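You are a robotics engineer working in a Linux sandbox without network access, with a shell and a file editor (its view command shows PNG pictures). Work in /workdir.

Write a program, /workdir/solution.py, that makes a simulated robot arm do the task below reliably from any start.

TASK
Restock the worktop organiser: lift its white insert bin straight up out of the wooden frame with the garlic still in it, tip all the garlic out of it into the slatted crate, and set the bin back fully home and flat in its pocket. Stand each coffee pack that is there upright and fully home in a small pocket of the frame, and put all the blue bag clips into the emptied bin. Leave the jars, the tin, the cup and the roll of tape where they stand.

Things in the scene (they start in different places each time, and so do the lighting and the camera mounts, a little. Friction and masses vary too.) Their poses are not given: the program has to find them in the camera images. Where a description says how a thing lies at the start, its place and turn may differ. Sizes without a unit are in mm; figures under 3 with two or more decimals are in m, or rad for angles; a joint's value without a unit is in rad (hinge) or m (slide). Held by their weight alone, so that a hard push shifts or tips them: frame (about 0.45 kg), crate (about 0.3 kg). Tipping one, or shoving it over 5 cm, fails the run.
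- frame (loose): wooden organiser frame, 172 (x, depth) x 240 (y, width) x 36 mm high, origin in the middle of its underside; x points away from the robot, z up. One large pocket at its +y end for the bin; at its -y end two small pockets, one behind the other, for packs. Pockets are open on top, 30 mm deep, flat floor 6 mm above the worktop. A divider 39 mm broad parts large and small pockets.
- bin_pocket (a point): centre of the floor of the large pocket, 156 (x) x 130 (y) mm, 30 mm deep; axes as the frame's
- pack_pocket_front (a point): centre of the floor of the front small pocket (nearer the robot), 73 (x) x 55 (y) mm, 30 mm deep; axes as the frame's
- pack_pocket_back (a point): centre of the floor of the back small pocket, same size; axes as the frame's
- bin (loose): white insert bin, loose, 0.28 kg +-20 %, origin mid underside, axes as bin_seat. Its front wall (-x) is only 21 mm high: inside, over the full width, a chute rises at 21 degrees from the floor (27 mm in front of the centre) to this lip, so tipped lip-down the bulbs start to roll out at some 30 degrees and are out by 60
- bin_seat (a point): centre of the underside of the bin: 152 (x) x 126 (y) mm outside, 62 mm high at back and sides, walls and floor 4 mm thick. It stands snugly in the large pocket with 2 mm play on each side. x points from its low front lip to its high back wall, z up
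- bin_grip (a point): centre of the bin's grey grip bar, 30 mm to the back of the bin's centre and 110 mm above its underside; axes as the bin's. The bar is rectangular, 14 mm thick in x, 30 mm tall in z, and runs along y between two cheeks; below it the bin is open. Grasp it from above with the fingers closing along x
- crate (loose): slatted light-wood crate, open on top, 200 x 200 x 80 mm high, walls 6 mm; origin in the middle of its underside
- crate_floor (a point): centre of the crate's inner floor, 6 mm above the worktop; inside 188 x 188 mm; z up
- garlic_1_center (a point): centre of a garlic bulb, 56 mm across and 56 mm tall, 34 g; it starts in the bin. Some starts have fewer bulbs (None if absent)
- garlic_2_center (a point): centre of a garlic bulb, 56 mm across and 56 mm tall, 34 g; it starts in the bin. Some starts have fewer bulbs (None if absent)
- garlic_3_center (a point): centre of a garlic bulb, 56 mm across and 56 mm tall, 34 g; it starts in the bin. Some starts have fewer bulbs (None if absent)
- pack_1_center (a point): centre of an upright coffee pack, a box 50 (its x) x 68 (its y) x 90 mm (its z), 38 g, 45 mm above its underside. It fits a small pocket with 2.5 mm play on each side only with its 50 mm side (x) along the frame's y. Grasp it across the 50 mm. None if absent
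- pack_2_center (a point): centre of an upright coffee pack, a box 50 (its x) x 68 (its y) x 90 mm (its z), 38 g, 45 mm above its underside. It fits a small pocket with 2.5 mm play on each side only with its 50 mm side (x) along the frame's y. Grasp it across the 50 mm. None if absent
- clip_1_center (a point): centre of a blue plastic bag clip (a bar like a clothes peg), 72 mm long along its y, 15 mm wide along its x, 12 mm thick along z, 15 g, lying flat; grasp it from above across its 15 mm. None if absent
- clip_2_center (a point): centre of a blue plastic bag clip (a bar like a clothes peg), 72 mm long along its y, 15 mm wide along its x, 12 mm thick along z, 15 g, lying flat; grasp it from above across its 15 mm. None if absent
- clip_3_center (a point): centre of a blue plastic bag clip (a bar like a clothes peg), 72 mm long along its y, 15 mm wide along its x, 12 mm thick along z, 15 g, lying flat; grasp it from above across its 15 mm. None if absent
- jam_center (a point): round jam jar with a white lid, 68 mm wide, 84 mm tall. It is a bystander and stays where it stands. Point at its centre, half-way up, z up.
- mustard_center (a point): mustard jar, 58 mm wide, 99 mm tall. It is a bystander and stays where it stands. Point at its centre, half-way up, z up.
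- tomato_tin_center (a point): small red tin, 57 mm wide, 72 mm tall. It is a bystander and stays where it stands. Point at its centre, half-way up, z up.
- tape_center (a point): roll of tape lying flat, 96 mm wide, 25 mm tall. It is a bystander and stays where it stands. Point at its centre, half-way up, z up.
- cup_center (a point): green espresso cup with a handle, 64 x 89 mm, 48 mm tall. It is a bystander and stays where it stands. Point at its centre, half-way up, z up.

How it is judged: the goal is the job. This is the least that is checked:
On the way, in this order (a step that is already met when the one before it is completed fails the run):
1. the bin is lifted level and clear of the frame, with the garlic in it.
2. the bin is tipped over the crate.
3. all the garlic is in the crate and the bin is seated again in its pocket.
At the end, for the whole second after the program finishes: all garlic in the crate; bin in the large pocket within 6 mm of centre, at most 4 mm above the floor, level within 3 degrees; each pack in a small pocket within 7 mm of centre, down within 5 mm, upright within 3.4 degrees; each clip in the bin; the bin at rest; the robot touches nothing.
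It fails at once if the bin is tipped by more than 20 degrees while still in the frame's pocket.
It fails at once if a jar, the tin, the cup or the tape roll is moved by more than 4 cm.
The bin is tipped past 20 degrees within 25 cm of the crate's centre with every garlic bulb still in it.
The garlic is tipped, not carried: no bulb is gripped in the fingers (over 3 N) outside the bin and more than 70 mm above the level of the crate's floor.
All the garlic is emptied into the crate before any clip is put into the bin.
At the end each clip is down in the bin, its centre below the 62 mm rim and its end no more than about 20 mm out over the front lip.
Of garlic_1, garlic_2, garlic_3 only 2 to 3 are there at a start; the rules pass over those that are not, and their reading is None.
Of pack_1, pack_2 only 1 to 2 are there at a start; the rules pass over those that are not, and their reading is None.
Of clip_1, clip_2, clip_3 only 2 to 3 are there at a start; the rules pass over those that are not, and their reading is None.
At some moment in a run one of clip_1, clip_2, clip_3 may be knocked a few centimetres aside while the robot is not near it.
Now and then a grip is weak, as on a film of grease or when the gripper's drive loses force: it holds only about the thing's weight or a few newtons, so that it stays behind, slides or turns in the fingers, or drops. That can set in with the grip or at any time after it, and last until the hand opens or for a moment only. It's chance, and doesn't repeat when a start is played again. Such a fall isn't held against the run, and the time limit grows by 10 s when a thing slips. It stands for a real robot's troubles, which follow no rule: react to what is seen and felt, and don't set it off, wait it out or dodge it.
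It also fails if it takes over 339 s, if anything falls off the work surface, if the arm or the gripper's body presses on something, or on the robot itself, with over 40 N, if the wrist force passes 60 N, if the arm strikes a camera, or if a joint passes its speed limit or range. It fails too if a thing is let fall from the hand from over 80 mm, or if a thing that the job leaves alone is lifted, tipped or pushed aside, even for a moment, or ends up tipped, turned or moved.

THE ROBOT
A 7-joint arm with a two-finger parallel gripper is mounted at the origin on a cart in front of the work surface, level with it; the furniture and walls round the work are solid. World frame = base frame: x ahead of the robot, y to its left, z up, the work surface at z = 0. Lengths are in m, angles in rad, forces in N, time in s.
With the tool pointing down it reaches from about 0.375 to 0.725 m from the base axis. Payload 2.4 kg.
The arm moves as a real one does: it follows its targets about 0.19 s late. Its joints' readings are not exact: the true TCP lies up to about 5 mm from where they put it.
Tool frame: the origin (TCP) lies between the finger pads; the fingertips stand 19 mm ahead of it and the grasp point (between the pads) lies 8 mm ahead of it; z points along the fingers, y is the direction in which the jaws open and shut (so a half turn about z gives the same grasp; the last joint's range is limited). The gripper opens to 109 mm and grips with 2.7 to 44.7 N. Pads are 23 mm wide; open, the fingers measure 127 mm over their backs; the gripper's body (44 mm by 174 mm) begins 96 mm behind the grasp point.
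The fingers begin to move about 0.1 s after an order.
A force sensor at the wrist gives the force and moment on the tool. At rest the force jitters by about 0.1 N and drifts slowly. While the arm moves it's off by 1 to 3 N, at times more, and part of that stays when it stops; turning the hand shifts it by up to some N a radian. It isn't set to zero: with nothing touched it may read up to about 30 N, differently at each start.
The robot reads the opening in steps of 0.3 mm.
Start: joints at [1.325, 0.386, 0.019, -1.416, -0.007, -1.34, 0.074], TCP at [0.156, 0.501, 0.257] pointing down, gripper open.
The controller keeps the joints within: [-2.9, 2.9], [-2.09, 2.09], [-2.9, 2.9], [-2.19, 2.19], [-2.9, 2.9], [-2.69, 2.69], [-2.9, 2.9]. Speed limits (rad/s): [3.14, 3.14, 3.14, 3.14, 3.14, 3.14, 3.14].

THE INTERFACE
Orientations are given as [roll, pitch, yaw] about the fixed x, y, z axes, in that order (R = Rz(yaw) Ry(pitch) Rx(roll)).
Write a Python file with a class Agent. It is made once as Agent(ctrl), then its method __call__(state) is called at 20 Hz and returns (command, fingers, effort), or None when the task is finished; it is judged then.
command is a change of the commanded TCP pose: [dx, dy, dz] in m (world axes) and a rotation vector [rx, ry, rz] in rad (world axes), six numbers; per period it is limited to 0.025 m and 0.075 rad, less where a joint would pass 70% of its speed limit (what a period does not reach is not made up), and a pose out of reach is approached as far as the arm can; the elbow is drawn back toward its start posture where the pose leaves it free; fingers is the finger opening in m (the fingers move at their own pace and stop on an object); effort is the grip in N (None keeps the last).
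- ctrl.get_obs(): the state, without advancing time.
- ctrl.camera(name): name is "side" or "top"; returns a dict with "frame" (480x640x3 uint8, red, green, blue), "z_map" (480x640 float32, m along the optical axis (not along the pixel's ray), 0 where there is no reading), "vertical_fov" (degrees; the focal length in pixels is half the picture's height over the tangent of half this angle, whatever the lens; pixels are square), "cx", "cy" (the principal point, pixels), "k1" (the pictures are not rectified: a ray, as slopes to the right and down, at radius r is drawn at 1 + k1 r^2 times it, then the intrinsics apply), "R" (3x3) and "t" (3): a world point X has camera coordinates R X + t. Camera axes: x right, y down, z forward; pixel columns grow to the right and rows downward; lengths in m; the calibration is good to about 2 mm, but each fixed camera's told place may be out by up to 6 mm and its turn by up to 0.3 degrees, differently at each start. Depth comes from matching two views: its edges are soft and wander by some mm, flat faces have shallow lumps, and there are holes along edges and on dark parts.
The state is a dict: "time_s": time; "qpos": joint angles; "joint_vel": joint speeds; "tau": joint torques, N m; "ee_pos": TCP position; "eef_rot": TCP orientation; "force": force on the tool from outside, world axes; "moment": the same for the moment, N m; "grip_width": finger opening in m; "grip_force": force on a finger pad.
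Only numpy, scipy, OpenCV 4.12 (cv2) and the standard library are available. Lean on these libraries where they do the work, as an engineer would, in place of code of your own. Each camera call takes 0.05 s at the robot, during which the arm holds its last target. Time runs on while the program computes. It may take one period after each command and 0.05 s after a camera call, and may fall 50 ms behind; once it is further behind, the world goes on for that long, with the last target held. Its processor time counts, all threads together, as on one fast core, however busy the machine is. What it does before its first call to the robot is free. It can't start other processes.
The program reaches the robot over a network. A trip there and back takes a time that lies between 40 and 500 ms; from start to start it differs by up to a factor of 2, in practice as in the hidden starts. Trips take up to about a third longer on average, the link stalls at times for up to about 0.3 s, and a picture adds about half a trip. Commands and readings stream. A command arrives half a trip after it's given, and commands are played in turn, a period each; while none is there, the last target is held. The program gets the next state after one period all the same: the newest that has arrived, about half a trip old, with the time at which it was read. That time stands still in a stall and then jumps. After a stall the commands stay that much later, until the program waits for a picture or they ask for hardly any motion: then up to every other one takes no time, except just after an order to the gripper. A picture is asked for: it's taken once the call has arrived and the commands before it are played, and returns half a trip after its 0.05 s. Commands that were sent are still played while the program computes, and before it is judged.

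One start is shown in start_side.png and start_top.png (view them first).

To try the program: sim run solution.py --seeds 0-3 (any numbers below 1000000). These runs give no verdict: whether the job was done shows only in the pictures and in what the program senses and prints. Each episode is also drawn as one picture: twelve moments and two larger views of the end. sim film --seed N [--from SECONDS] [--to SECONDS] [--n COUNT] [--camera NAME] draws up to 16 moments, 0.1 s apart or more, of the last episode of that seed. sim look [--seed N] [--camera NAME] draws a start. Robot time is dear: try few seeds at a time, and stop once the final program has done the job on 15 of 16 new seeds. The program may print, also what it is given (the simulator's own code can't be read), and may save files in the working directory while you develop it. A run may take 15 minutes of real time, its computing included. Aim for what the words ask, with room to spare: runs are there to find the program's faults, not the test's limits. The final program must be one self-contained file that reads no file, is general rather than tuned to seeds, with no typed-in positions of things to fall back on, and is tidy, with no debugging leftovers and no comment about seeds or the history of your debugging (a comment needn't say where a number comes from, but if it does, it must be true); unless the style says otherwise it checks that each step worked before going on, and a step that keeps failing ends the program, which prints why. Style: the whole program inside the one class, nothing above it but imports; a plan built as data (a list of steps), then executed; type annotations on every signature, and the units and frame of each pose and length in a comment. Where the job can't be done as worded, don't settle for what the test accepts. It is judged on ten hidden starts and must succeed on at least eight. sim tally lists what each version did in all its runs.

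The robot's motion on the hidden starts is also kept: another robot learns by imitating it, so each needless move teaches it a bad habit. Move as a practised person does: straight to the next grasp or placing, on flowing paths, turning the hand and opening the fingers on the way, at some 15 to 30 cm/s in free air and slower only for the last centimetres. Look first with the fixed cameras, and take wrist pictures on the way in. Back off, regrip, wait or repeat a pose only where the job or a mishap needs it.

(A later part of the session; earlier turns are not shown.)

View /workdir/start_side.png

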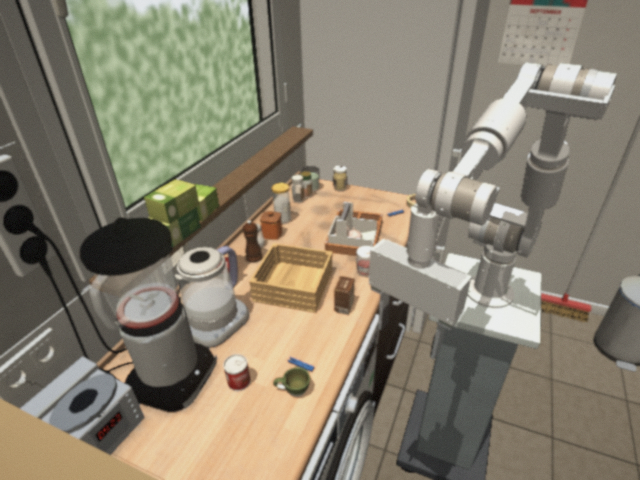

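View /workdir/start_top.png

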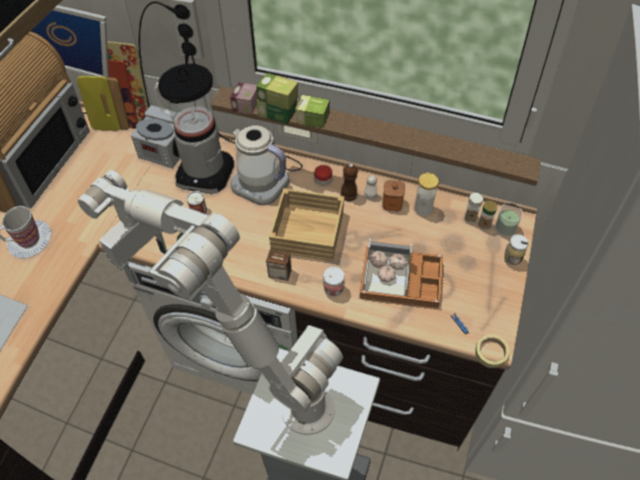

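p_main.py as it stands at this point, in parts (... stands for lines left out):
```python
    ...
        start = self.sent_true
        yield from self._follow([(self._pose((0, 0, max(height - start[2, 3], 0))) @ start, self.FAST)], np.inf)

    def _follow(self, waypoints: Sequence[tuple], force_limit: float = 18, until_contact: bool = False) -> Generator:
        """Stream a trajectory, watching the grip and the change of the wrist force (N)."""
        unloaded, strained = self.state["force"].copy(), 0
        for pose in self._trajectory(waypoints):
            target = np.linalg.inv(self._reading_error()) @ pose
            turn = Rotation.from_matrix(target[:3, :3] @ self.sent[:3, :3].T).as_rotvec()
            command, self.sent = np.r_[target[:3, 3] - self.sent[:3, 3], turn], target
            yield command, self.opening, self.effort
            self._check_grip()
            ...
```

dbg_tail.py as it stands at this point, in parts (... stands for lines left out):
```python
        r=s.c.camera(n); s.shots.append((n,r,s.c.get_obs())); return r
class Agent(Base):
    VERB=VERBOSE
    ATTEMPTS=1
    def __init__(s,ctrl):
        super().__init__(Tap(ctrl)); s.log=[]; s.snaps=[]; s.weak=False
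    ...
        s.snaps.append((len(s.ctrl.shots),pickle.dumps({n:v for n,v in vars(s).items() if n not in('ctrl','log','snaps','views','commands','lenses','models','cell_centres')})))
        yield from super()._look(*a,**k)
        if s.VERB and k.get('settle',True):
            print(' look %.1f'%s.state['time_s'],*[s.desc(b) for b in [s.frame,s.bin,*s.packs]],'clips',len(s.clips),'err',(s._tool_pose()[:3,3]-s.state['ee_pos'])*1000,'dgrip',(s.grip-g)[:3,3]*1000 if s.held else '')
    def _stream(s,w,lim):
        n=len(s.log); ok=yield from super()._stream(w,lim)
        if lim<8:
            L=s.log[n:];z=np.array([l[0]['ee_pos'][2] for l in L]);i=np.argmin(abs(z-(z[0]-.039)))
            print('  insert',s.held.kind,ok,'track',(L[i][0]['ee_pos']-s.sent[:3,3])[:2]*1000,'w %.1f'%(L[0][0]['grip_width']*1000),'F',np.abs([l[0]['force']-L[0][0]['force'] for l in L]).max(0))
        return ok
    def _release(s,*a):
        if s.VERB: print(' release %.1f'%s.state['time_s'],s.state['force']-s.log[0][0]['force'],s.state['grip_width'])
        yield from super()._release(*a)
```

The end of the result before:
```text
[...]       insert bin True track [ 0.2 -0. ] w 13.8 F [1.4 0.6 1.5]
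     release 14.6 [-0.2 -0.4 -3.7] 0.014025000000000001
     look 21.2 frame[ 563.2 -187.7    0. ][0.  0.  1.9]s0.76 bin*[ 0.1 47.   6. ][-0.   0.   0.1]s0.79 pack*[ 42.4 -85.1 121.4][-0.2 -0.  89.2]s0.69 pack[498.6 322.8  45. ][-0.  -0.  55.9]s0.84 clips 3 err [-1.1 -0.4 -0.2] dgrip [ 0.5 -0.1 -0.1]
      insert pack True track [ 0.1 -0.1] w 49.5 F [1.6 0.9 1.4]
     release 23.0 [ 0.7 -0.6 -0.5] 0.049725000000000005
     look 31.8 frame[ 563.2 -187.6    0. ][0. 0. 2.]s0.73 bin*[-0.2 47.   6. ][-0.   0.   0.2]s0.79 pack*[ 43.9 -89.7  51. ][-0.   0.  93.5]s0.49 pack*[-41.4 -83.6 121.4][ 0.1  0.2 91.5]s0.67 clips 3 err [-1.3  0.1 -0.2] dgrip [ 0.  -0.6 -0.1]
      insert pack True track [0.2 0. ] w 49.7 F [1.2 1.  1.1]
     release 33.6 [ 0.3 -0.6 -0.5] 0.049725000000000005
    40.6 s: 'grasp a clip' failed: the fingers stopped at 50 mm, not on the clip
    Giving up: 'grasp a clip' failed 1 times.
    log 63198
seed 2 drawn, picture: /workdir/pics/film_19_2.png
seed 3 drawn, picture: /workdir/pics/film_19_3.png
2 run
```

```bash
cd /workdir; cat > t7.py <<'E'
from v import *
from solution import Agent
def feat(a):
    o=[]
    for v in a.views:
        c=a._cloud(v);r,g,b=c.colours.T;pink=(g<1.14*r)&(b>1.1*r)
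        x,y,z=a._local(a.bin.pose,c.points).T;m=(abs(x)<.05)&(abs(y)<.04)&(z>.035)&(z<.07)
        x,y,z=a._local(a.crate.pose,c.points).T;k=(abs(x)<.094)&(abs(y)<.094)&(z>.02)&(z<.1)
        o+=[v.name,int(m.sum()),int((m&pink).sum()),'crate',int((k&pink).sum())]
    return o
for i in range(8):
    d=load(i);f=Fake();f.d={n:d[n][0] for n in('top','side')};a=Agent(f);a.state=d['st'];a._survey();print(i,*feat(a))
for k in(51900,63198):
    for i in range(4):
        a=replay(k,i);list(a._look());print(k,i,*feat(a))
E
python3 t7.py; sed -n 95,135p solution.py
```

```text
0 top 134 134 crate 0 side 117 114 crate 0
1 top 297 294 crate 0 side 64 56 crate 0
2 top 269 263 crate 0 side 182 164 crate 0
3 top 139 138 crate 0 side 103 102 crate 0
4 top 72 72 crate 0 side 186 185 crate 0
5 top 246 236 crate 0 side 86 84 crate 0
6 top 216 216 crate 0 side 239 234 crate 0
7 top 269 260 crate 0 side 128 118 crate 0
51900 0 top 4 0 crate 315 side 1 0 crate 44
51900 1 top 0 0 crate 421 side 0 0 crate 33
51900 2 top 2 0 crate 427 side 0 0 crate 10
51900 3 top 1 0 crate 394 side 0 0 crate 0
63198 0 top 2 0 crate 273 side 0 0 crate 37
63198 1 top 0 0 crate 136 side 7 0 crate 85
63198 2 top 0 0 crate 371 side 6 0 crate 62
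63198 3 top 0 0 crate 313 side 3 0 crate 43
    def __call__(self, state: dict) -> Optional[tuple[np.ndarray, float, float]]:
        self.state = state
        return next(self.commands, None)

    # ------------------------------------------------------------------ plan

    def _plan(self) -> list[Record]:
        """The steps that are still needed, given what was last seen."""
        plan = []

        def add(name: str, action: Callable, *arguments: Any) -> None:
            plan.append(Record(name=name, action=action, arguments=arguments))

        if self.held is self.bin or not (self.poured and self._bin_seated()):
            if self.held is not self.bin:
                add("grasp the bin", self._grasp_bin)
            if not self.poured:
                add("pour the garlic", self._pour)
            add("seat the bin", self._seat_bin)
        taken = [self._pocket_of(pack) for pack in self.packs]
        free = [pocket for pocket in self.PACK_POCKETS if pocket not in taken]
        for pack, pocket in zip(self.packs, taken):
            if not self._pack_seated(pack):
                pocket = pocket or free.pop(0)
                if self.held is not pack:
                    add("grasp a pack", self._grasp_pack, pack, pocket)
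                add("seat a pack", self._seat_pack, pocket)
        for _ in self.clips:
            add("grasp a clip", self._grasp_clip)
            add("put a clip in the bin", self._stow_clip)
        if plan:
            add("withdraw and check", self._withdraw)
        return plan

    def _execute(self) -> Generator:
        """Run the plan; plan anew after a failed step and after the closing check, until nothing is left."""
        failures = Counter()
        self._survey()
        while plan := self._plan():
            try:
                for step in plan:
```

```bash
cd /workdir; cp solution.py bak1.py; python3 - <<'E'
from ed import Ed
with Ed() as e:
    e.r("from scipy.spatial.transform","from scipy.spatial import cKDTree\nfrom scipy.spatial.transform")
    e.r("        self.poured, self.clips_stowed = False, 0\n","        self.poured, self.clips_seen, self.clips_stowed = False, 0, 0\n        self.way_back = []  # TCP poses that level the bin after pouring\n")
    e.r("        self.sent = self._kin"+"ematics(np.array","        self.held_width = 0.0  # m\n        self.sent = self._kinematics(np.array")
    e.r("    LOOSE =","    SEATED = (0.0007, 0.0007, 1e-5, 1e-5, 1e-5, 0.01)\n    LOOSE =")
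    e.r("on_arm=False, support=0.0,","on_arm=False, lost=False, support=0.0, seen=0,")
    e.r("                body.support = found / max(sum(map(len, chosen[index])), 30)","                body.seen = sum(map(len, chosen[index]))\n                body.support = found / max(body.seen, 30)")
    e.r('        height, width = shot["z_map"].shape\n','')
    e.r('focal=height / 2','focal=len(shot["z_map"]) / 2')
    e.f('_plan','''
    def _plan(self) -> list[Record]:
        """The steps that are still needed, given what was last seen."""
        plan = []

        def add(name: str, action: Callable, *arguments: Any) -> None:
            plan.append(Record(name=name, action=action, arguments=arguments))

        for body in (self.bin, *self.packs):
            if body.lost:
                add(f"find the fallen {body.kind}", self._find, body)
                return plan
        if self.held is self.bin or (self.held is None and not (self.poured and self._bin_seated())):
            if self.held is None:
                add("grasp the bin", self._grasp_bin)
            if not self.poured:
                add("pour the garlic", self._pour)
            add("seat the bin", self._seat_bin)
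        free = [pocket for pocket in self.PACK_POCKETS if pocket not in map(self._pocket_of, self.packs)]
        waiting = [pack for pack in self.packs if pack is self.held]
        waiting += [pack for pack in self.packs if pack is not self.held and not self._pocket_of(pack)]
        for pack, pocket in zip(waiting, free[-len(waiting):]):
            if pack is not self.held:
                if self._toppled(pack):
                    add("stand a pack up", self._stand_up, pack)
                add("grasp a pack", self._grasp_pack, pack, pocket)
            add("seat a pack", self._seat_pack, pocket)
        if self.held is not None and self.held.kind == "clip":
            plan.clear()
            add("put a clip in the bin", self._stow_clip)
        for _ in self.clips:
            add("grasp a clip", self._grasp_clip)
            add("put a clip in the bin", self._stow_clip)
        if plan:
            add("withdraw and check", self._withdraw)
        return plan
''')
    e.f('_execute','''
    def _execute(self) -> Generator:
        """Run the plan, and plan anew after a failed step, until nothing is left or a step keeps failing."""
        failures = Counter()
        self._survey()
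        if min(body.support for body in (self.frame, self.bin, self.crate)) < 0.4:
            print("Giving up: the frame, the bin and the crate were not all found.")
            return
        plan = self._plan()
        while plan:
            step = plan.pop(0)
            try:
                yield from step.action(*step.arguments)
                plan = plan or self._plan()
            except RuntimeError as trouble:
                failures[step.name] += 1
                print(f"{self.state['time_s']:.1f} s: '{step.name}' failed: {trouble}")
                if failures[step.name] >= self.ATTEMPTS:
                    print(f"Giving up: '{step.name}' failed {self.ATTEMPTS} times.")
                    return
                in_the_clear = step.action in (self._withdraw, self._find)
                plan = self._plan() if in_the_clear else [Record(name="recover", action=self._recover, arguments=())]
        print(f"Done: garlic in the crate, bin seated, {len(self.packs)} pack(s) seated, "
              f"{self.clips_stowed} of {self.clips_seen} clips laid in the bin and none seen outside it.")
''')
    e.r('''        self.opening = 0.05
        yield from self._travel(self.bin.pose @ self._from_above(self.BIN_GRASP), approach=0.05)''','''        if self._tilt(self.bin.pose) > 1.25:
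            raise RuntimeError("the bin has fallen over, and its bar is out of the hand's reach")
        yield from self._travel(self.bin.pose @ self._from_above(self.BIN_GRASP), approach=0.04, opening=0.05)''')
    e.r("self.arc = arcs","arc = arcs")
    e.r("self.sent_true, self.arc[0]","self.sent_true, arc[0]")
    e.r('''for pose in self.arc[1:]])
        yield from self._wait(0.3)
        yield from self._look()
        self.poured = True
''','''for pose in arc[1:]])
        yield from self._look()
        if self._garlic_in_bin():
            raise RuntimeError("garlic is still in the bin")
        self.poured, self.way_back = True, list(arc[-2::-1])
''')
    e.f('_seat_bin','''
    def _seat_bin(self) -> Generator:
        """Level the bin, bring it back and, if it is empty, lower it into its pocket."""
        seat = self._pose(self.BIN_POCKET)
        yield from self._hover(seat, self.way_back)
        if self._garlic_in_bin():
            self.poured = False
            raise RuntimeError("garlic is still in the bin")
        yield from self._insert(seat, effort=12)
        yield from self._release(0.05)
''')
    e.f('_grasp_pack','''
    def _grasp_pack(self, pack: Record, pocket: Sequence[float]) -> Generator:
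        """Take a pack across its narrow side, the way round that suits the pocket (m, frame's frame)."""
        grasps = [self._from_above((0, shift, 0.027), (lean, 0, 0))
                  for lean in (0, 0.3, -0.3) for shift in (0, 0.012, -0.012)]
        grasp = self._choose_grasp(pack, grasps, self.PACK_OPENING, self._pack_place(pocket))
        yield from self._travel(grasp, approach=0.04, opening=self.PACK_OPENING)
        yield from self._close(pack, width=0.05, effort=20)
''')
    e.f('_seat_pack','''
    def _seat_pack(self, pocket: Sequence[float]) -> Generator:
        """Lower the held pack into a pocket (m, frame's frame)."""
        home = self._nearer_way_round(self._pack_place(pocket), self.grip, self.sent)[1]
        seat = np.linalg.inv(self.frame.pose) @ home
        yield from self._hover(seat, [])
        if self._badly_held():
            raise RuntimeError("the pack has shifted too far in the fingers")
        yield from self._insert(seat, effort=6)
        yield from self._release(0.07)

    def _stand_up(self, pack: Record) -> Generator:
        """Stand a fallen pack on a free spot; where the hand has no room for that, lay it in the open first."""
        for _ in range(2):
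            grasp, width, place = self._plan_regrasp(pack)
            yield from self._travel(grasp, approach=0.06, opening=width + 0.024)
            yield from self._close(pack, width, effort=15)
            yield from self._set_down(place)
            if not self._toppled(pack):
                return
        raise RuntimeError("the pack is still not upright")
''')
    e.f('_grasp_clip','''
    def _grasp_clip(self) -> Generator:
        """Take the nearest loose clip, checking on the way in that it has not been knocked aside."""
        clip, grasp = self._next_clip()
        yield from self._travel(self._pose((0, 0, 0.06)) @ grasp, approach=0.0, opening=self.CLIP_OPENING)
        for name in self.CAMERAS[::1 if clip.pose[1, 3] < 0 else -1]:  # the arm hides the left from the top camera
            self.views = [self._view(name)]
            if any(self._distance(seen.pose, clip.pose) < 0.06 for seen in self._find_clips()):
                break
        clip, grasp = self._next_clip()
        yield from self._travel(grasp, approach=0.025, opening=self.CLIP_OPENING)
        yield from self._close(clip, width=0.015, effort=20)
        self.clips = [other for other in self.clips if other is not clip]
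''')
    e.f('_withdraw','''
    def _withdraw(self) -> Generator:
        """Lift the hand clear and check the result."""
        yield from self._rise()
        yield from self._look()
        if not self._garlic_in_crate() or (self.clips_stowed < self.clips_seen and not self.clips):
            yield from self._look_from_aside()
        if left := self._plan():
            raise RuntimeError(f"still to do: {left[0].name}")
        if not self._garlic_in_crate():
            print("No garlic can be seen in the crate.")

    def _find(self, body: Record) -> Generator:
        """Look for a fallen thing that the arm may be hiding."""
        yield from self._look_from_aside()
        if body.lost:
            raise RuntimeError(f"the {body.kind} is nowhere to be seen")
''')
    e.f('_recover','''
    def _recover(self) -> Generator:
        """After a failed step, get clear and see how things stand."""
        self.way_back = []
        if self.held is None:
            self.opening = max(self.state["grip_width"] + 0.012, self.opening)
        yield from self._rise()
        yield from self._look()
        if self.held is not None and self.held.kind == "pack" and self._badly_held():
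            spot = self._free_spots(self.held)[0]
            yield from self._set_down(self._pose((*spot, 0.045), (0, 0, self._yaw(self.held.pose))))

    def _look_from_aside(self) -> Generator:
        """Swing the raised arm about its base, to uncover what it hid, and look."""
        swing = self._pose(turn=(0, 0, -0.6 if self.sent[1, 3] > 0 else 0.6))
        yield from self._travel(swing @ self.sent_true, approach=0.0)
        yield from self._look()

    def _set_down(self, place: np.ndarray) -> Generator:
        """Put the held pack down at a pose on the worktop, draw the fingers off it and look."""
        yield from self._travel(self._pose((0, 0, 0.003)) @ place @ np.linalg.inv(self.grip), approach=0.03)
        self.held.pose, self.held.freedom = place, self.STANDING
        yield from self._release(self.held_width + 0.024)
        back = self.sent_true @ self._pose((0, 0, -0.07))
        yield from self._follow([(back, self.NEAR), (self._pose((0, 0, 0.09)) @ back, self.FAST)])
        yield from self._look()

    def _over_seat(self, seat: np.ndarray, height: float) -> np.ndarray:
        """TCP pose that holds the body at a height (m) over its seat (pose in the frame's frame)."""
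        return self._pose((0, 0, height)) @ self.frame.pose @ seat @ np.linalg.inv(self.grip)

    def _hover(self, seat: np.ndarray, lead_in: Sequence[np.ndarray]) -> Generator:
        """Carry the held body through some TCP poses to above its seat (pose in the frame's frame), and look."""
        route = self._route([self.sent_true, *lead_in][-1], self._over_seat(seat, self.HOVER), 0.0, 0.0)
        yield from self._follow([(pose, self.FAST) for pose in lead_in] + route)
        yield from self._look()
''')
    e.f('_insert','''
    def _insert(self, seat: np.ndarray, effort: float) -> Generator:
        """Lower the held body into its seat (pose in the frame's frame), feeling for the rim.

        The grip eases to effort (N), so that the body slides in the fingers before a jam can overload the wrist.
        """
        self.effort, unloaded = effort, self.state["force"].copy()
        aim = self._pose(self.RETRY_OFFSETS[self.jams % len(self.RETRY_OFFSETS)]) @ seat
        lowest = max(0.0, self.FRAME_HEIGHT + 0.004 + self.FINGERTIP - self._over_seat(aim, 0.0)[2, 3])
        free = yield from self._stream([(self._over_seat(aim, self.HOVER - 0.012), self.NEAR),
                                        (self._over_seat(aim, lowest), self.SLOW)], self.RIM_FORCE)
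        if free:
            yield from self._settle(0.01, np.inf)
            floor_reached = self._tool_pose()[2, 3] < self._over_seat(aim, 0.004)[2, 3]
            free = floor_reached or (self.state["force"] - unloaded)[2] < self.RIM_FORCE
        self.jams = 0 if free else self.jams + 1
        if not free:
            raise RuntimeError(f"the {self.held.kind} caught on the pocket's rim")
        self.held.pose, self.held.freedom = self.frame.pose @ seat, self.SEATED
''')
    e.r("        self.way_back = []  #","        self.jams = 0  # times in a row that an insertion has caught on the rim\n        self.way_back = []  #")
    e.r("    ATTEMPTS =",'''    HOVER = 0.07  # m above a seat; the run-up lets the joints break free of their friction before the rim
    RIM_FORCE = 6.0  # N
    RETRY_OFFSETS = ((0, 0, 0), (0, 0, 0), (-0.002, 0, 0), (0.002, 0, 0), (0, 0.002, 0))  # m, frame's frame
    PACK_OPENING, CLIP_OPENING = 0.074, 0.038  # m
    ATTEMPTS =''')
    e.r("ATTEMPTS = 4","ATTEMPTS = 5")
    e.r("FRAME_HEIGHT, POCKET_DEPTH = 0.036, 0.03","FRAME_HEIGHT = 0.036")
    e.f('_choose_grasp','''
    def _choose_grasp(self, body: Record, grasps: Sequence[np.ndarray], opening: float,
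                      place: np.ndarray) -> np.ndarray:
        """TCP pose of the first grasp (body frame) with room for the hand at an opening (m), turned to suit a place."""
        poses = body.pose @ np.array(grasps)
        overlap = self._intrusion(self._obstacles(0.005, without=body), poses, self._hand(opening).points)
        grasp = poses[overlap.clip(0).sum(1).argmin()]
        options = [grasp, grasp @ self._pose(turn=(0, 0, np.pi))]
        return options[np.argmin([self._turning(self.sent, option)
                                  + self._nearer_way_round(place, np.linalg.inv(option) @ body.pose, option)[0]
                                  for option in options])]

    def _comfortable(self, poses: np.ndarray) -> np.ndarray:
        """Which TCP poses keep the elbow within its range and the wrist well away from straight."""
        upper, fore, hand = (self.LINKS[joint][2] for joint in (1, 3, 5))
        wrist = poses[:, :3, 3] - hand * poses[:, :3, 2] - self.SHOULDER
        span, radius = np.linalg.norm(wrist, axis=1), np.linalg.norm(wrist[:, :2], axis=1)
        slope = (np.arctan2(wrist[:, 2], radius)
                 - np.arccos(np.clip((fore ** 2 + span ** 2 - upper ** 2) / (2 * fore * span), -1, 1)))
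        forearm = np.c_[wrist[:, :2] * (np.cos(slope) / radius)[:, None], np.sin(slope)]
        return (span > 0.43) & (span < 0.79) & ((forearm * poses[:, :3, 2]).sum(1) < 0.85) & (poses[:, 2, 2] < -0.45)

    def _free_spots(self, pack: Record) -> np.ndarray:
        """Some roomy places (x, y in m, world) for a pack in the middle of the arm's reach, the best first."""
        room = ndimage.distance_transform_edt(self._obstacles(0.0, without=pack) == 0)[::5, ::5].ravel() * self.CELL
        spots = self.cell_centres[::5, ::5].reshape(-1, 2)
        usable = (np.abs(np.linalg.norm(spots, axis=1) - 0.54) < 0.08) & (spots[:, 0] > self.AREA[0][0] + 0.11)
        merit = np.minimum(room, 0.09) - 0.03 * np.linalg.norm(spots - pack.pose[:2, 3], axis=1)
        return spots[usable][np.argsort(-merit[usable])[:6]]

    def _plan_regrasp(self, pack: Record) -> tuple[np.ndarray, float, np.ndarray]:
        """TCP pose, width (m) and place pose that bring a fallen pack upright, or else lay it across the reach."""
        heights, choices = self._obstacles(0.005, without=pack), []
        top = pack.pose[:3, 2]
        spots, yaws = self._free_spots(pack), np.radians(np.arange(0, 360, 30))
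        places = [(0.0, self._pose((*spot, 0.045), (0, 0, yaw))) for spot in spots for yaw in yaws]
        for spot, side, quarter in itertools.product(spots, (1, -1), range(4)):
            across = self._pose((*spot, (0.034, 0.025)[quarter % 2]), (0, 0, np.arctan2(spot[1], spot[0])))
            places.append((3.0, across @ self._pose(turn=(side * np.pi / 2, 0, 0))
                           @ self._pose(turn=(0, 0, quarter * np.pi / 2))))
        penalties, places = map(np.array, zip(*places))
        for axis, sign, lean in itertools.product((0, 1), (1, -1), np.radians((0, 30, -30, 45, -45))):
            jaws, width = sign * pack.pose[:3, axis], (0.05, 0.068)[axis]
            if abs(jaws[2]) > 0.72:
                continue
            turn = Rotation.align_vectors([jaws, (0, 0, -1)], [(0, 1, 0), (0, 0, 1)], [np.inf, 1])[0]
            grasp = (self._pose(pack.pose[:3, 3] + 0.012 * top + (0, 0, 0.01), turn.as_rotvec())
                     @ self._pose(turn=(0, lean, 0)))
            tools = np.concatenate([grasp[None], places @ np.linalg.inv(pack.pose) @ grasp])
            overlap = self._intrusion(heights, tools, np.vstack([self._hand(width + 0.024).points, self.WRIST]))
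            strain = 10 * overlap.clip(0).sum(1) + 1000 * ~self._comfortable(tools)
            start, ends = self._vector(grasp), np.array([self._vector(tool) for tool in tools[1:]])
            costs = penalties + strain[0] + strain[1:] + 0.3 * np.abs(ends - start).sum(1)
            for share in np.linspace(0, 1, 5):
                between = start + share * (ends - start)
                twisted = np.abs(between[:, 5] - np.arctan2(between[:, 1], between[:, 0])) > 2.0
                costs += 1000 * (twisted | ~self._comfortable(self._poses(between)))
            choices.append((costs.min(), len(choices), grasp, width, places[costs.argmin()]))
        if min(choices)[0] >= 1000:
            raise RuntimeError("the hand cannot get at the pack as it lies")
        return min(choices)[2:]
''')
    e.r('''        wrist = np.array(list(itertools.product((-0.08, 0, 0.08), (-0.08, 0, 0.08), (-0.4, -0.32, -0.25))))
''','')
    e.r("self._outline(), wrist]","self._outline(), self.WRIST]")
    e.r("    BIN_POCKET =","    WRIST = tuple(itertools.product((-0.08, 0, 0.08), (-0.08, 0, 0.08), (-0.38, -0.32, -0.26)))  # m, tool frame: its bulk\n    BIN_POCKET =")
    e.f('_pocket_of','''
    def _pocket_of(self, pack: Record) -> Optional[tuple]:
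        """The small pocket (m, frame's frame) in which a pack was last seen upright and home, if any."""
        if pack is self.held or self._tilt(pack.pose) > 0.1:
            return None
        centre = self._local(self.frame.pose, pack.pose[:3, 3])
        return next((pocket for pocket in self.PACK_POCKETS if np.linalg.norm(centre - pocket) < 0.008), None)
''')
    e.f('_pack_seated','''
    def _toppled(self, pack: Record) -> bool:
        """Whether a pack leans too far to be grasped along its own axis."""
        return self._tilt(pack.pose) > 0.6

    def _badly_held(self) -> bool:
        """Whether the held pack has turned or slid too far in the fingers to go into a pocket."""
        return self.grip[2, 2] > -np.cos(0.5) or self.grip[2, 3] < -0.005
''')
    # motion
    e.r('''        points = self._hand(self.state["grip_width"] if self.held else self.opening).points
''','''        points = self._hand(self.state["grip_width"] if self.held else self.PACK_OPENING).points
''')
    e.f('_travel','''
    def _travel(self, goal: np.ndarray, approach: float, opening: Optional[float] = None) -> Generator:
        """Sweep to a TCP pose, slowing for the last approach (m) and setting the finger opening (m) on the way."""
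        yield from self._follow(self._route(self.sent_true, goal, 0.0, approach), opening=opening)
''')
    e.f('_rise','''
    def _rise(self) -> Generator:
        """Move straight up, well above the things on the worktop."""
        start = self.sent_true
        lift = min(max(0.2 - start[2, 3], 0.04), max(0.28 - start[2, 3], 0.0))
        yield from self._follow([(self._pose((0, 0, lift)) @ start, self.FAST)], np.inf)
''')
    e.f('_follow','''
    def _follow(self, waypoints: Sequence[tuple], force_limit: float = 18,
                opening: Optional[float] = None) -> Generator:
        """As _stream, but meeting the force limit (N) is a failure."""
        if not (yield from self._stream(waypoints, force_limit, opening)):
            raise RuntimeError("the hand ran into something")
''')
    e.r('''    def _stream(self, waypoints: Sequence[tuple], force_limit: float) -> Generator:
        """Send a trajectory, watching the grip; returns False as soon as the force changes by the limit (N)."""
        unloaded, strained = self.state["force"].copy(), 0
        for pose in self._trajectory(waypoints):
''','''    def _stream(self, waypoints: Sequence[tuple], force_limit: float, opening: Optional[float] = None) -> Generator:
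        """Move through waypoints (TCP pose, m/s); returns False as soon as the force changes by the limit (N).

        The fingers take the opening (m) near the top of the path, where they are clear of what they let go.
        """
        unloaded, strained = self.state["force"].copy(), 0
        poses = self._trajectory(waypoints)
        for pose in poses:
            if opening is not None and pose[2, 3] > poses[:, 2, 3].max() - 0.005:
                self.opening = opening
''')
    e.f('_settle','''
    def _settle(self, distance: float = 0.005, speed: float = 0.02) -> Generator:
        """Wait until the TCP is within a distance (m) of its target and below a speed (m/s).

        If it never gets there, the controller has dropped part of the motion, and the target is where it stands.
        """
        for _ in range(30):
            pose, jacobian = self._kinematics(self.state["qpos"])
            if (np.linalg.norm((pose - self.sent)[:3, 3]) < distance and np.abs(pose - self.sent).max() < 0.02
                    and np.linalg.norm(jacobian[:3] @ self.state["joint_vel"]) < speed):
                return
            yield from self._wait(self.PERIOD)
        self.sent = pose
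''')
    e.r('''            lost, self.held = self.held, None
            lost.pose = self._tool_pose() @ self.grip
            raise RuntimeError(f"the {lost.kind} slipped''','''            body, self.held = self.held, None
            body.pose, body.lost = self._tool_pose() @ self.grip, True
            raise RuntimeError(f"the {body.kind} slipped''')
    e.r("if body is not self.held and body is not without:","if body is not self.held and body is not without and not body.lost:")
    # scene
    e.r('''        self.frame = self._body("frame", self._match(heights, np.vstack([self.models["frame"].boxes, seated_bin]), yaws))
''','''        organiser = np.vstack([self.models["frame"].boxes, seated_bin])
        self.frame = self._body("frame", self._match(heights, organiser, yaws))
''')
    e.f('_look','''
    def _look(self) -> Generator:
        """Take both pictures and bring the scene up to date."""
        yield from self._settle()
        self.views = [self._view(name) for name in self.CAMERAS]
        self.state = self.ctrl.get_obs()
        self._check_grip()
        self._track()
        for body in (self.bin, *self.packs):
            if body is not self.held and (body.lost or self._doubtful(body)):
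                self._relocate(body)
        self._find_packs()
        self._find_clips()

    def _others(self, body: Optional[Record] = None) -> list[Record]:
        """The hand and all large bodies whose place is known, except for one."""
        bodies = (self.frame, self.crate, self.bin, *self.packs, self._hand(self.state["grip_width"]))
        return [other for other in bodies if other is not body and not other.lost]
''')
    e.f('_track','''
    def _track(self) -> None:
        """Refit the known bodies and the hand to the latest pictures."""
        before = self.frame.pose
        upset = any(body.lost for body in (self.bin, *self.packs)) or self.jams
        shoves = self._grid(np.multiply((0.009, 0.009, 0, 0, 0, 0.06), 3 if upset else 1), (0.003, 0.03))
        for body in (self.frame, self.crate):
            self._search(self.views, body, body.pose @ shoves, [])
        for body in (self.bin, *self.packs):
            body.on_arm = body is self.held
            if body.on_arm:
                self._find_in_fingers(body)
            elif body.freedom == self.SEATED:
                body.pose = self.frame.pose @ np.linalg.inv(before) @ body.pose
            elif not body.lost:
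                self._search(self.views, body, body.pose @ self._grid((0.006, 0.006, 0, 0, 0, 0.16), (0.002, 0.08)), [])
        rough = self.frame.pose
        seated = [body for body in (self.bin, *self.packs) if body.freedom == self.SEATED and not body.lost]
        self._fit(self.views, [body for body in self._others() if body.freedom != self.SEATED], seated, calibrate=True)
        for body in seated:
            home = body.pose = self.frame.pose @ np.linalg.inv(rough) @ body.pose
            self._fit(self.views, [body], self._others(body))
            body.pose = home
        if self.held is not None:
            self.grip = np.linalg.inv(self._tool_pose()) @ self.held.pose if self.held.on_arm else self.grip

    def _find_in_fingers(self, body: Record) -> None:
        """Put the held body where the grip has it, unless the pictures show it slid or turned between the pads."""
        expected, others = self._tool_pose() @ self.grip, self._others(body)
        body.pose = expected
        firm = self._search(self.views, body, expected @ self._grid((0.002, 0.002, 0.002, 0, 0, 0), (0.002, 1)), others)
        pivot = self._local(self.grip, np.zeros(3))
        slides = self._grid((0, 0.009, 0.036, 0, 0, 0), (0.003, 1))
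        best, pose = 1.06 * firm, expected
        for turn in np.arange(-12, 13) * 0.06 if firm < self.CLEAR_MATCH else (-0.06, 0, 0.06):
            body.pose = expected @ self._pose(pivot, (turn, 0, 0)) @ self._pose(-pivot)
            score = self._search(self.views, body, body.pose @ slides, others)
            if score > best:
                best, pose = score, body.pose
        body.pose, body.freedom = pose, self.GRIPPED if pose is expected else self.SLIPPED
        self.note = firm, best

    def _doubtful(self, body: Record) -> bool:
        """Whether a body fits the pictures badly where it should be, or better some way above that."""
        if body.seen < 60:
            return False
        pose, others = body.pose, self._others(body)
        here = self._search(self.views, body, pose @ self._grid((0.002, 0.002, 0, 0, 0, 0), (0.002, 1)), others)
        lifts = self._pose((0, 0, 0.021)) @ pose @ self._grid((0.003, 0.003, 0.012, 0, 0, 0), (0.003, 1))
        above = self._search(self.views, body, lifts, others)
        body.pose = pose
        return body.support < 0.45 or above > here

    def _unexplained(self, body: Record) -> np.ndarray:
        """The largest lump of points (m, world) of a body's colour, near where it was, that is nothing else."""
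        points, colours = self._points()
        red, green, blue = colours.T
        tinted = (blue > 1.25 * red) & (green > 1.12 * red) if body is self.bin else colours.max(1) < 0.9
        points = points[tinted & (points[:, 2] > 0.02) & (points[:, 2] < 0.23)
                        & (np.linalg.norm(points[:, :2] - body.pose[:2, 3], axis=1) < 0.3)]
        points = points[points[:, 2] > cv2.dilate(self.clutter, np.ones((7, 7)))[self._cells(points)] + 0.02]
        for other in self._others(body):
            points = points[self._gap(other, points) > (0.02 if other.kind == "hand" else 0.011)]
        return max(self._clusters(points), key=len, default=points)

    def _relocate(self, body: Record) -> None:
        """Find the bin or a pack however it has come to lie: align it to depth points, then judge by edges."""
        lump, others = self._unexplained(body), self._others(body)
        seats = ([self.frame.pose @ self._pose(self.BIN_POCKET)] if body is self.bin else
                 [self._pack_place(pocket) for pocket in self.PACK_POCKETS
                  if all(other is body or other.lost or self._pocket_of(other) != pocket for other in self.packs)])
        guesses = [(seat, self.SEATED, (0.003, 0.003, 0)) for seat in seats]
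        if len(lump) >= 40:
            guesses += [(pose, self.LOOSE, (0.009,) * 3) for pose in self._register(body, lump)]
        if len(lump) >= 40 and body is not self.bin:
            guesses += [(pose, self.LOOSE, (0.015, 0.015, 0)) for pose in self._resting_poses(lump)]
        results = []
        for body.pose, freedom, spans in guesses:
            score = self._search(self.views, body, self._grid((*spans, 0, 0, 0), (0.003, 1)) @ body.pose, others)
            results.append((score * self._depth_agreement(body, others), len(results), body.pose, freedom))
        finalists = []
        for _, _, body.pose, body.freedom in sorted(results)[-5:]:
            for _ in range(2):
                self._fit(self.views, [body], others)
            score = self._search(self.views, body, body.pose[None], others) * self._depth_agreement(body, others)
            finalists.append((score * (1.08 if body.freedom == self.SEATED else 1), len(finalists), body.pose,
                              body.freedom))
        score, _, pose, body.freedom = max(finalists)
        body.pose, body.lost = pose, score < 0.25
        self.note = [round(f[0], 2) for f in finalists], len(lump)
        if body is not self.bin and body.freedom != self.SEATED and self._base_is_up(body):
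            body.pose = body.pose @ self._pose(turn=(np.pi, 0, 0))

    def _depth_agreement(self, body: Record, others: Sequence[Record]) -> float:
        """How well the depth maps bear out a body's visible surface, 0..1."""
        surface, misses = self._apply(body.pose, body.surface[::3]), [np.ones(5)]
        for view in self.views:
            points = surface[self._visible(view, surface, [body, *others])]
            if len(points):
                depth = self._sample(view.nearest, self._project(view, points)[None], cv2.INTER_NEAREST)[0]
                misses.append(depth * self._cloud(view).scale - self._local(view.pose, points)[:, 2])
        return float(np.mean(1 / (1 + (np.concatenate(misses) / 0.03) ** 2)))

    def _register(self, body: Record, lump: np.ndarray) -> list[np.ndarray]:
        """The poses that best lay a body's surface on some points (m, world): closest-point fits from many starts."""
        points = lump[::1 + len(lump) // 150]
        centre, tree = points.mean(0), cKDTree(body.surface)
        leans = ((0, 0), (40, 0), (-40, 0), (0, 40), (0, -40), (90, 0), (-90, 0), (0, 90), (0, -90))
        yaws = range(0, 360 if body is self.bin else 180, 30)
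        turns = Rotation.from_euler("xyz", [(*lean, yaw) for lean in leans for yaw in yaws], degrees=True).as_matrix()
        anchors = body.surface.mean(0) + 0.015 * turns[:, 2:]  # m, body frame: where the points' centre falls
        for _ in range(20):
            distances, nearest = tree.query((points - centre) @ turns + anchors)
            anchors = body.surface[nearest].mean(1, keepdims=True)
            left, _, right = np.linalg.svd((points - centre).T @ (body.surface[nearest] - anchors))
            left[..., 2] *= np.linalg.det(left @ right)[:, None]
            turns = left @ right
        poses = self._pose(centre - (turns * anchors).sum(2), Rotation.from_matrix(turns).as_rotvec())
        sunk = (-self._apply_each(poses, body.points)[..., 2].min(1) - 0.008).clip(0)
        return list(poses[np.argsort(distances.mean(1) + 0.3 * sunk)[:16]])

    def _resting_poses(self, lump: np.ndarray) -> list[np.ndarray]:
        """Poses of a pack flat on a face, at all headings, under the top of some points (m, world)."""
        top = np.percentile(lump[:, 2], 90)
        centre = lump[lump[:, 2] > top - 0.015].mean(0)
        floor = self._floor_under(centre)
        faces = ((0.045, (0, 0, 0)), (0.034, (np.pi / 2, 0, 0)), (0.025, (0, np.pi / 2, 0)))
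        return [self._pose((*centre[:2], floor + half), (0, 0, yaw)) @ self._pose(turn=turn)
                for half, turn in faces if abs(floor + 2 * half - top) < 0.014
                for yaw in np.radians(np.arange(0, 180, 12))]

    def _base_is_up(self, pack: Record) -> bool:
        """Whether a fitted pack's z axis points to its base, which has a grey band on its narrow sides."""
        greyness = []
        for end in (1, -1):
            band = list(itertools.product(np.linspace(-0.015, 0.015, 7), pack.boxes[0, 1], (0.03 * end, 0.036 * end)))
            colours = self._colours_at(self._apply(pack.pose, band), self._others())
            greyness.append(np.median(colours[:, 2] / (colours[:, 0] + 0.01)) if len(colours) > 3 else 1.25)
        return greyness[0] - greyness[1] > 0.25 * pack.pose[2, 2]

    def _colours_at(self, points: np.ndarray, bodies: Sequence[Record]) -> np.ndarray:
        """Colours, relative to the worktop's, of points (m, world) in each view where no body hides them."""
        return np.vstack([(self._sample(view.image, self._project(view, points)[None])[0]
                           / self._cloud(view).tone)[self._visible(view, points, bodies)] for view in self.views])

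    def _points(self) -> tuple[np.ndarray, np.ndarray]:
        """The points (m, world) of the latest views, and their colours relative to the worktop's."""
        clouds = [self._cloud(view) for view in self.views]
        return np.vstack([cloud.points for cloud in clouds]), np.vstack([cloud.colours for cloud in clouds])

    def _garlic_within(self, body: Record, centre: Sequence[float], half_size: Sequence[float]) -> bool:
        """Whether garlic-pink points show in a box (m, the body's frame)."""
        points, colours = self._points()
        pink = points[(colours[:, 1] < 1.14 * colours[:, 0]) & (colours[:, 2] > 1.1 * colours[:, 0])]
        return (np.abs(self._local(body.pose, pink) - centre) < half_size).all(1).sum() > 30

    def _garlic_in_bin(self) -> bool:
        """Whether garlic shows in the bin."""
        return self._garlic_within(self.bin, (0, 0, 0.052), (0.05, 0.04, 0.018))

    def _garlic_in_crate(self) -> bool:
        """Whether garlic shows in the crate."""
        return self._garlic_within(self.crate, (0, 0, 0.06), (0.094, 0.094, 0.04))
''')
    e.r("    GAMMA =","    CLEAR_MATCH = 0.45  # edge score of a model that lies on its thing\n    GAMMA =")
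    e.r("self._height_map(np.vstack([self._cloud(view).points for view in self.views]))","self._height_map(self._points()[0])")
    e.f('_find_packs','''
    def _find_packs(self) -> None:
        """Add the packs not yet known: dark brown lumps within reach that an upright pack's edges fit."""
        if len(self.packs) == len(self.PACK_POCKETS) or any(pack.lost for pack in self.packs):
            return
        points, colours = self._points()
        points = points[(points[:, 2] > 0.06) & (points[:, 2] < 0.125) & (colours[:, 0] < 0.75)
                        & (colours[:, 2] < 0.75) & (colours[:, 0] > 0.9 * colours[:, 1])]
        known = self._others()
        for body in known:
            points = points[self._gap(body, points) > 0.015]
        for lump in self._clusters(points):
            top = np.percentile(lump[:, 2], 90)
            centre = lump[lump[:, 2] > top - 0.015].mean(0)
            if len(lump) < 100 or np.hypot(*centre[:2]) > self.REACH or abs(top - 0.088) > 0.014:
                continue
            options = [self._body("pack", self._pose((*centre[:2], 0.045), (0, 0, yaw)))
                       for yaw in np.radians(np.arange(0, 180, 12))]
            if not self._looks_brown(options[0]):
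                continue
            shifts = self._grid((0.012, 0.012, 0, 0, 0, 0), (0.003, 1))
            pack = options[np.argmax([self._search(self.views, option, option.pose @ shifts, [])
                                      for option in options])]
            self._fit(self.views, [pack], known)
            apart = all(self._distance(pack.pose, other.pose) > 0.045 for other in self.packs)
            if pack.support > 0.5 and apart and len(self.packs) < len(self.PACK_POCKETS):
                self.packs.append(pack)
''')
    e.f('_looks_brown','''
    def _looks_brown(self, pack: Record) -> bool:
        """Whether the top of a supposed pack has a pack's colour; the jars have white lids."""
        ticks = np.linspace(-0.018, 0.018, 7)
        colours = self._colours_at(self._apply(pack.pose, list(itertools.product(ticks, ticks, [0.044]))), [])
        brown = (colours.max(1) < 0.8) & (colours[:, 0] > 0.97 * colours[:, 1])
        return brown.sum() > 0.4 * len(brown)
''')
    e.f('_floor_under','''
    def _floor_under(self, point: np.ndarray) -> float:
        """Height (m, world) of the surface on which a flat thing seen at a rough point (m, world) lies."""
        for body, heights in ((self.bin, (0.016,)), (self.frame, (0.006, 0.036)), (self.crate, (0.006,))):
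            if body is not self.held and self._within(body, point):
                return heights[np.abs(np.subtract(heights, point[2])).argmin()]
        return 0.0
''')
    e.r('''                patches.append(eye + rays * (self._floor_under(rough) + 0.007 - eye[2]) / rays[:, 2:])
''','''                height = self._floor_under(rough) + 0.007
                perched = rough[2] > height + 0.04
                patches.append(eye + rays * ((rough[2] if perched else height) - eye[2]) / rays[:, 2:])
''')
    e.f('_find_clips','''
    def _find_clips(self) -> list[Record]:
        """Update the clips that lie outside the bin, keeping those now hidden; returns the ones seen whole."""
        whole, partial = [], []
        for patch in self._clusters(np.vstack([self._blue_points(view) for view in self.views])):
            if self.held is not self.bin and self._within(self.bin, patch.mean(0)):
                continue
            for strip in self._strips(patch):
                centre = strip.mean(0) - (0, 0, 0.001)
                along = np.linalg.eigh(np.cov(strip[:, :2].T))[1][:, 1]
                ends = np.percentile((strip - centre)[:, :2] @ along, (2, 98))
                centre[:2] += along * ends.mean()
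                clip = self._body("clip", self._pose(centre, (0, 0, np.arctan2(-along[0], along[1]))))
                (whole if np.ptp(ends) > 0.052 else partial).append(clip)
        hidden = [clip for clip in self.clips if all(
            self._visible(view, self._apply(clip.pose, clip.points), self._others()).mean() < 0.9
            for view in self.views)]
        self.clips = list(whole)
        for clip in hidden + partial:
            if all(self._distance(clip.pose, other.pose) > 0.045 for other in self.clips):
                self.clips.append(clip)
        self.clips_seen = max(self.clips_seen, len(whole) + self.clips_stowed)
        return whole

    @staticmethod
    def _strips(patch: np.ndarray) -> list[np.ndarray]:
        """Split a patch of points (m, world) into clip-wide strips, so that touching clips come apart."""
        angles = np.radians(np.arange(0, 180, 6))
        strips, least = [], max(25, 0.25 * len(patch))
        while len(patch) >= least:
            across = (patch - patch.mean(0))[:, :2] @ np.array([np.cos(angles), np.sin(angles)])
            off_line = np.abs(across[..., None] - np.arange(-0.03, 0.031, 0.003)).reshape(len(patch), -1)
            inside = off_line[:, (off_line < 0.008).sum(0).argmax()] < 0.013
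            if inside.sum() < least:
                break
            strips.append(patch[inside])
            patch = patch[~inside]
        return strips
''')
    e.r('''        return Record(boxes=boxes, points=samples[:, :3], directions=samples[:, 3:])
''','''        surface = []
        for box in boxes:
            grid = np.array(list(itertools.product(*(np.linspace(*span, int(np.ptp(span) / 0.006) + 2)
                                                     for span in box))))
            surface.append(grid[((grid == box[:, 0]) | (grid == box[:, 1])).any(1)])
        return Record(boxes=boxes, points=samples[:, :3], directions=samples[:, 3:], surface=np.vstack(surface))
''')
    e.r("A shape's boxes, and points with directions along its outer edges (m, own frame).","A shape's boxes, points with directions along its outer edges, and surface points (m, own frame).")
s=open('dbg_tail.py').read()
s=s.replace("def _stream(s,w,lim):","def _stream(s,w,lim,*a):").replace("_stream(w,lim)","_stream(w,lim,*a)").replace("ATTEMPTS=1","ATTEMPTS=2")
s=s.replace("if s.held else '')","if s.held else '',np.array(s.note)*100 if s.held else '')")
s=s.replace("    def _release(","""    def _relocate(s,b):
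        w=s.desc(b);t=time.process_time();super()._relocate(b);print('  RELOCATE',w,'->',s.desc(b),b.lost,getattr(s,'note',''),'%.2f'%(time.process_time()-t))
    def _close(s,b,*a,**k):
        f=s.state['force'].copy()
        try: yield from super()._close(b,*a,**k)
        finally:
            if s.VERB: print(' close %.1f'%s.state['time_s'],s.desc(b),'w %.1f'%(s.state['grip_width']*1000),'g %.1f'%s.state['grip_force'],s.state['force']-f,'tilt %.2f'%(np.pi-s._tilt(s.sent)))
    def _release(""").replace("if s.VERB: print(' release","if s.VERB>1: print(' release")
open('dbg_tail.py','w').write(s)
E
sh mk.sh; OMP_NUM_THREADS=1 python3 t4.py
```

```text
unused {'note'}
long 48
survey 0.26 frame[560.4 198.2  -0. ][ -0.    0.  -11.1]s0.71 crate[ 584.4 -143.    -0. ][0.  0.  5.2]s0.76 pack[ 503.  -306.8   45. ][-0.   0.  84.3]s0.86 2 clips
survey 0.24 frame[514.2 -94.4   0. ][ 0.   0.  10.3]s0.71 crate[547.4 197.9  -0. ][-0.   0.  -2.2]s0.52 pack[392.  425.6  45. ][  0.    0.  111.9]s0.62 2 clips
survey 0.27 frame[548.9 152.1  -0. ][ 0.  -0.  -9.4]s0.81 crate[ 560.9 -132.     0. ][  0.    0.  -10.3]s0.65 pack[ 393.2 -288.1   45. ][-0.  -0.  77.6]s0.83 pack[ 489.2 -368.9   45. ][-0.   0.   0.1]s0.88 3 clips
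survey 0.27 frame[ 564.5 -188.5    0. ][-0.   0.   1.8]s0.78 crate[578.7 116.1   0. ][-0.   0.  -7.7]s0.71 pack[ 381.1 -339.6   45. ][-0.  -0.  96.1]s0.83 pack[497.9 322.5  45. ][-0.  -0.  55.8]s0.83 3 clips
survey 0.28 frame[615.1 183.1   0. ][ 0.   0.  -9.6]s0.79 crate[ 551.3 -149.7   -0. ][ 0.  -0.  -7.4]s0.78 pack[ 441.  -408.4   45. ][ 0.   0.  94.5]s0.77 pack[447.4 257.   45. ][-0.   0.  29.1]s0.73 3 clips
survey 0.28 frame[ 499.2 -128.6    0. ][-0.   0.  -4.9]s0.80 crate[536.5 186.6   0. ][  0.    0.  -10.3]s0.64 pack[ 421.3 -380.6   45. ][ -0.    0.  164.9]s0.84 3 clips
survey 0.30 frame[595.5 137.3   0. ][-0.   0.  -2.8]s0.68 crate[ 597.2 -228.6   -0. ][ 0.   0.  -3.7]s0.68 pack[460.3 370.1  45. ][ 0.   0.  83.2]s0.82 pack[ 511.6 -454.5   45. ][ -0.    0.  145.2]s0.81 2 clips
survey 0.31 frame[ 560.9 -184.6    0. ][-0. -0. -6.]s0.78 crate[490.8 118.3   0. ][-0.   0.   7.7]s0.73 pack[ 365.3 -281.6   45. ][ 0.  -0.  62.3]s0.84 pack[359. 341.  45.][ 0.  -0.  24.5]s0.82 3 clips
```

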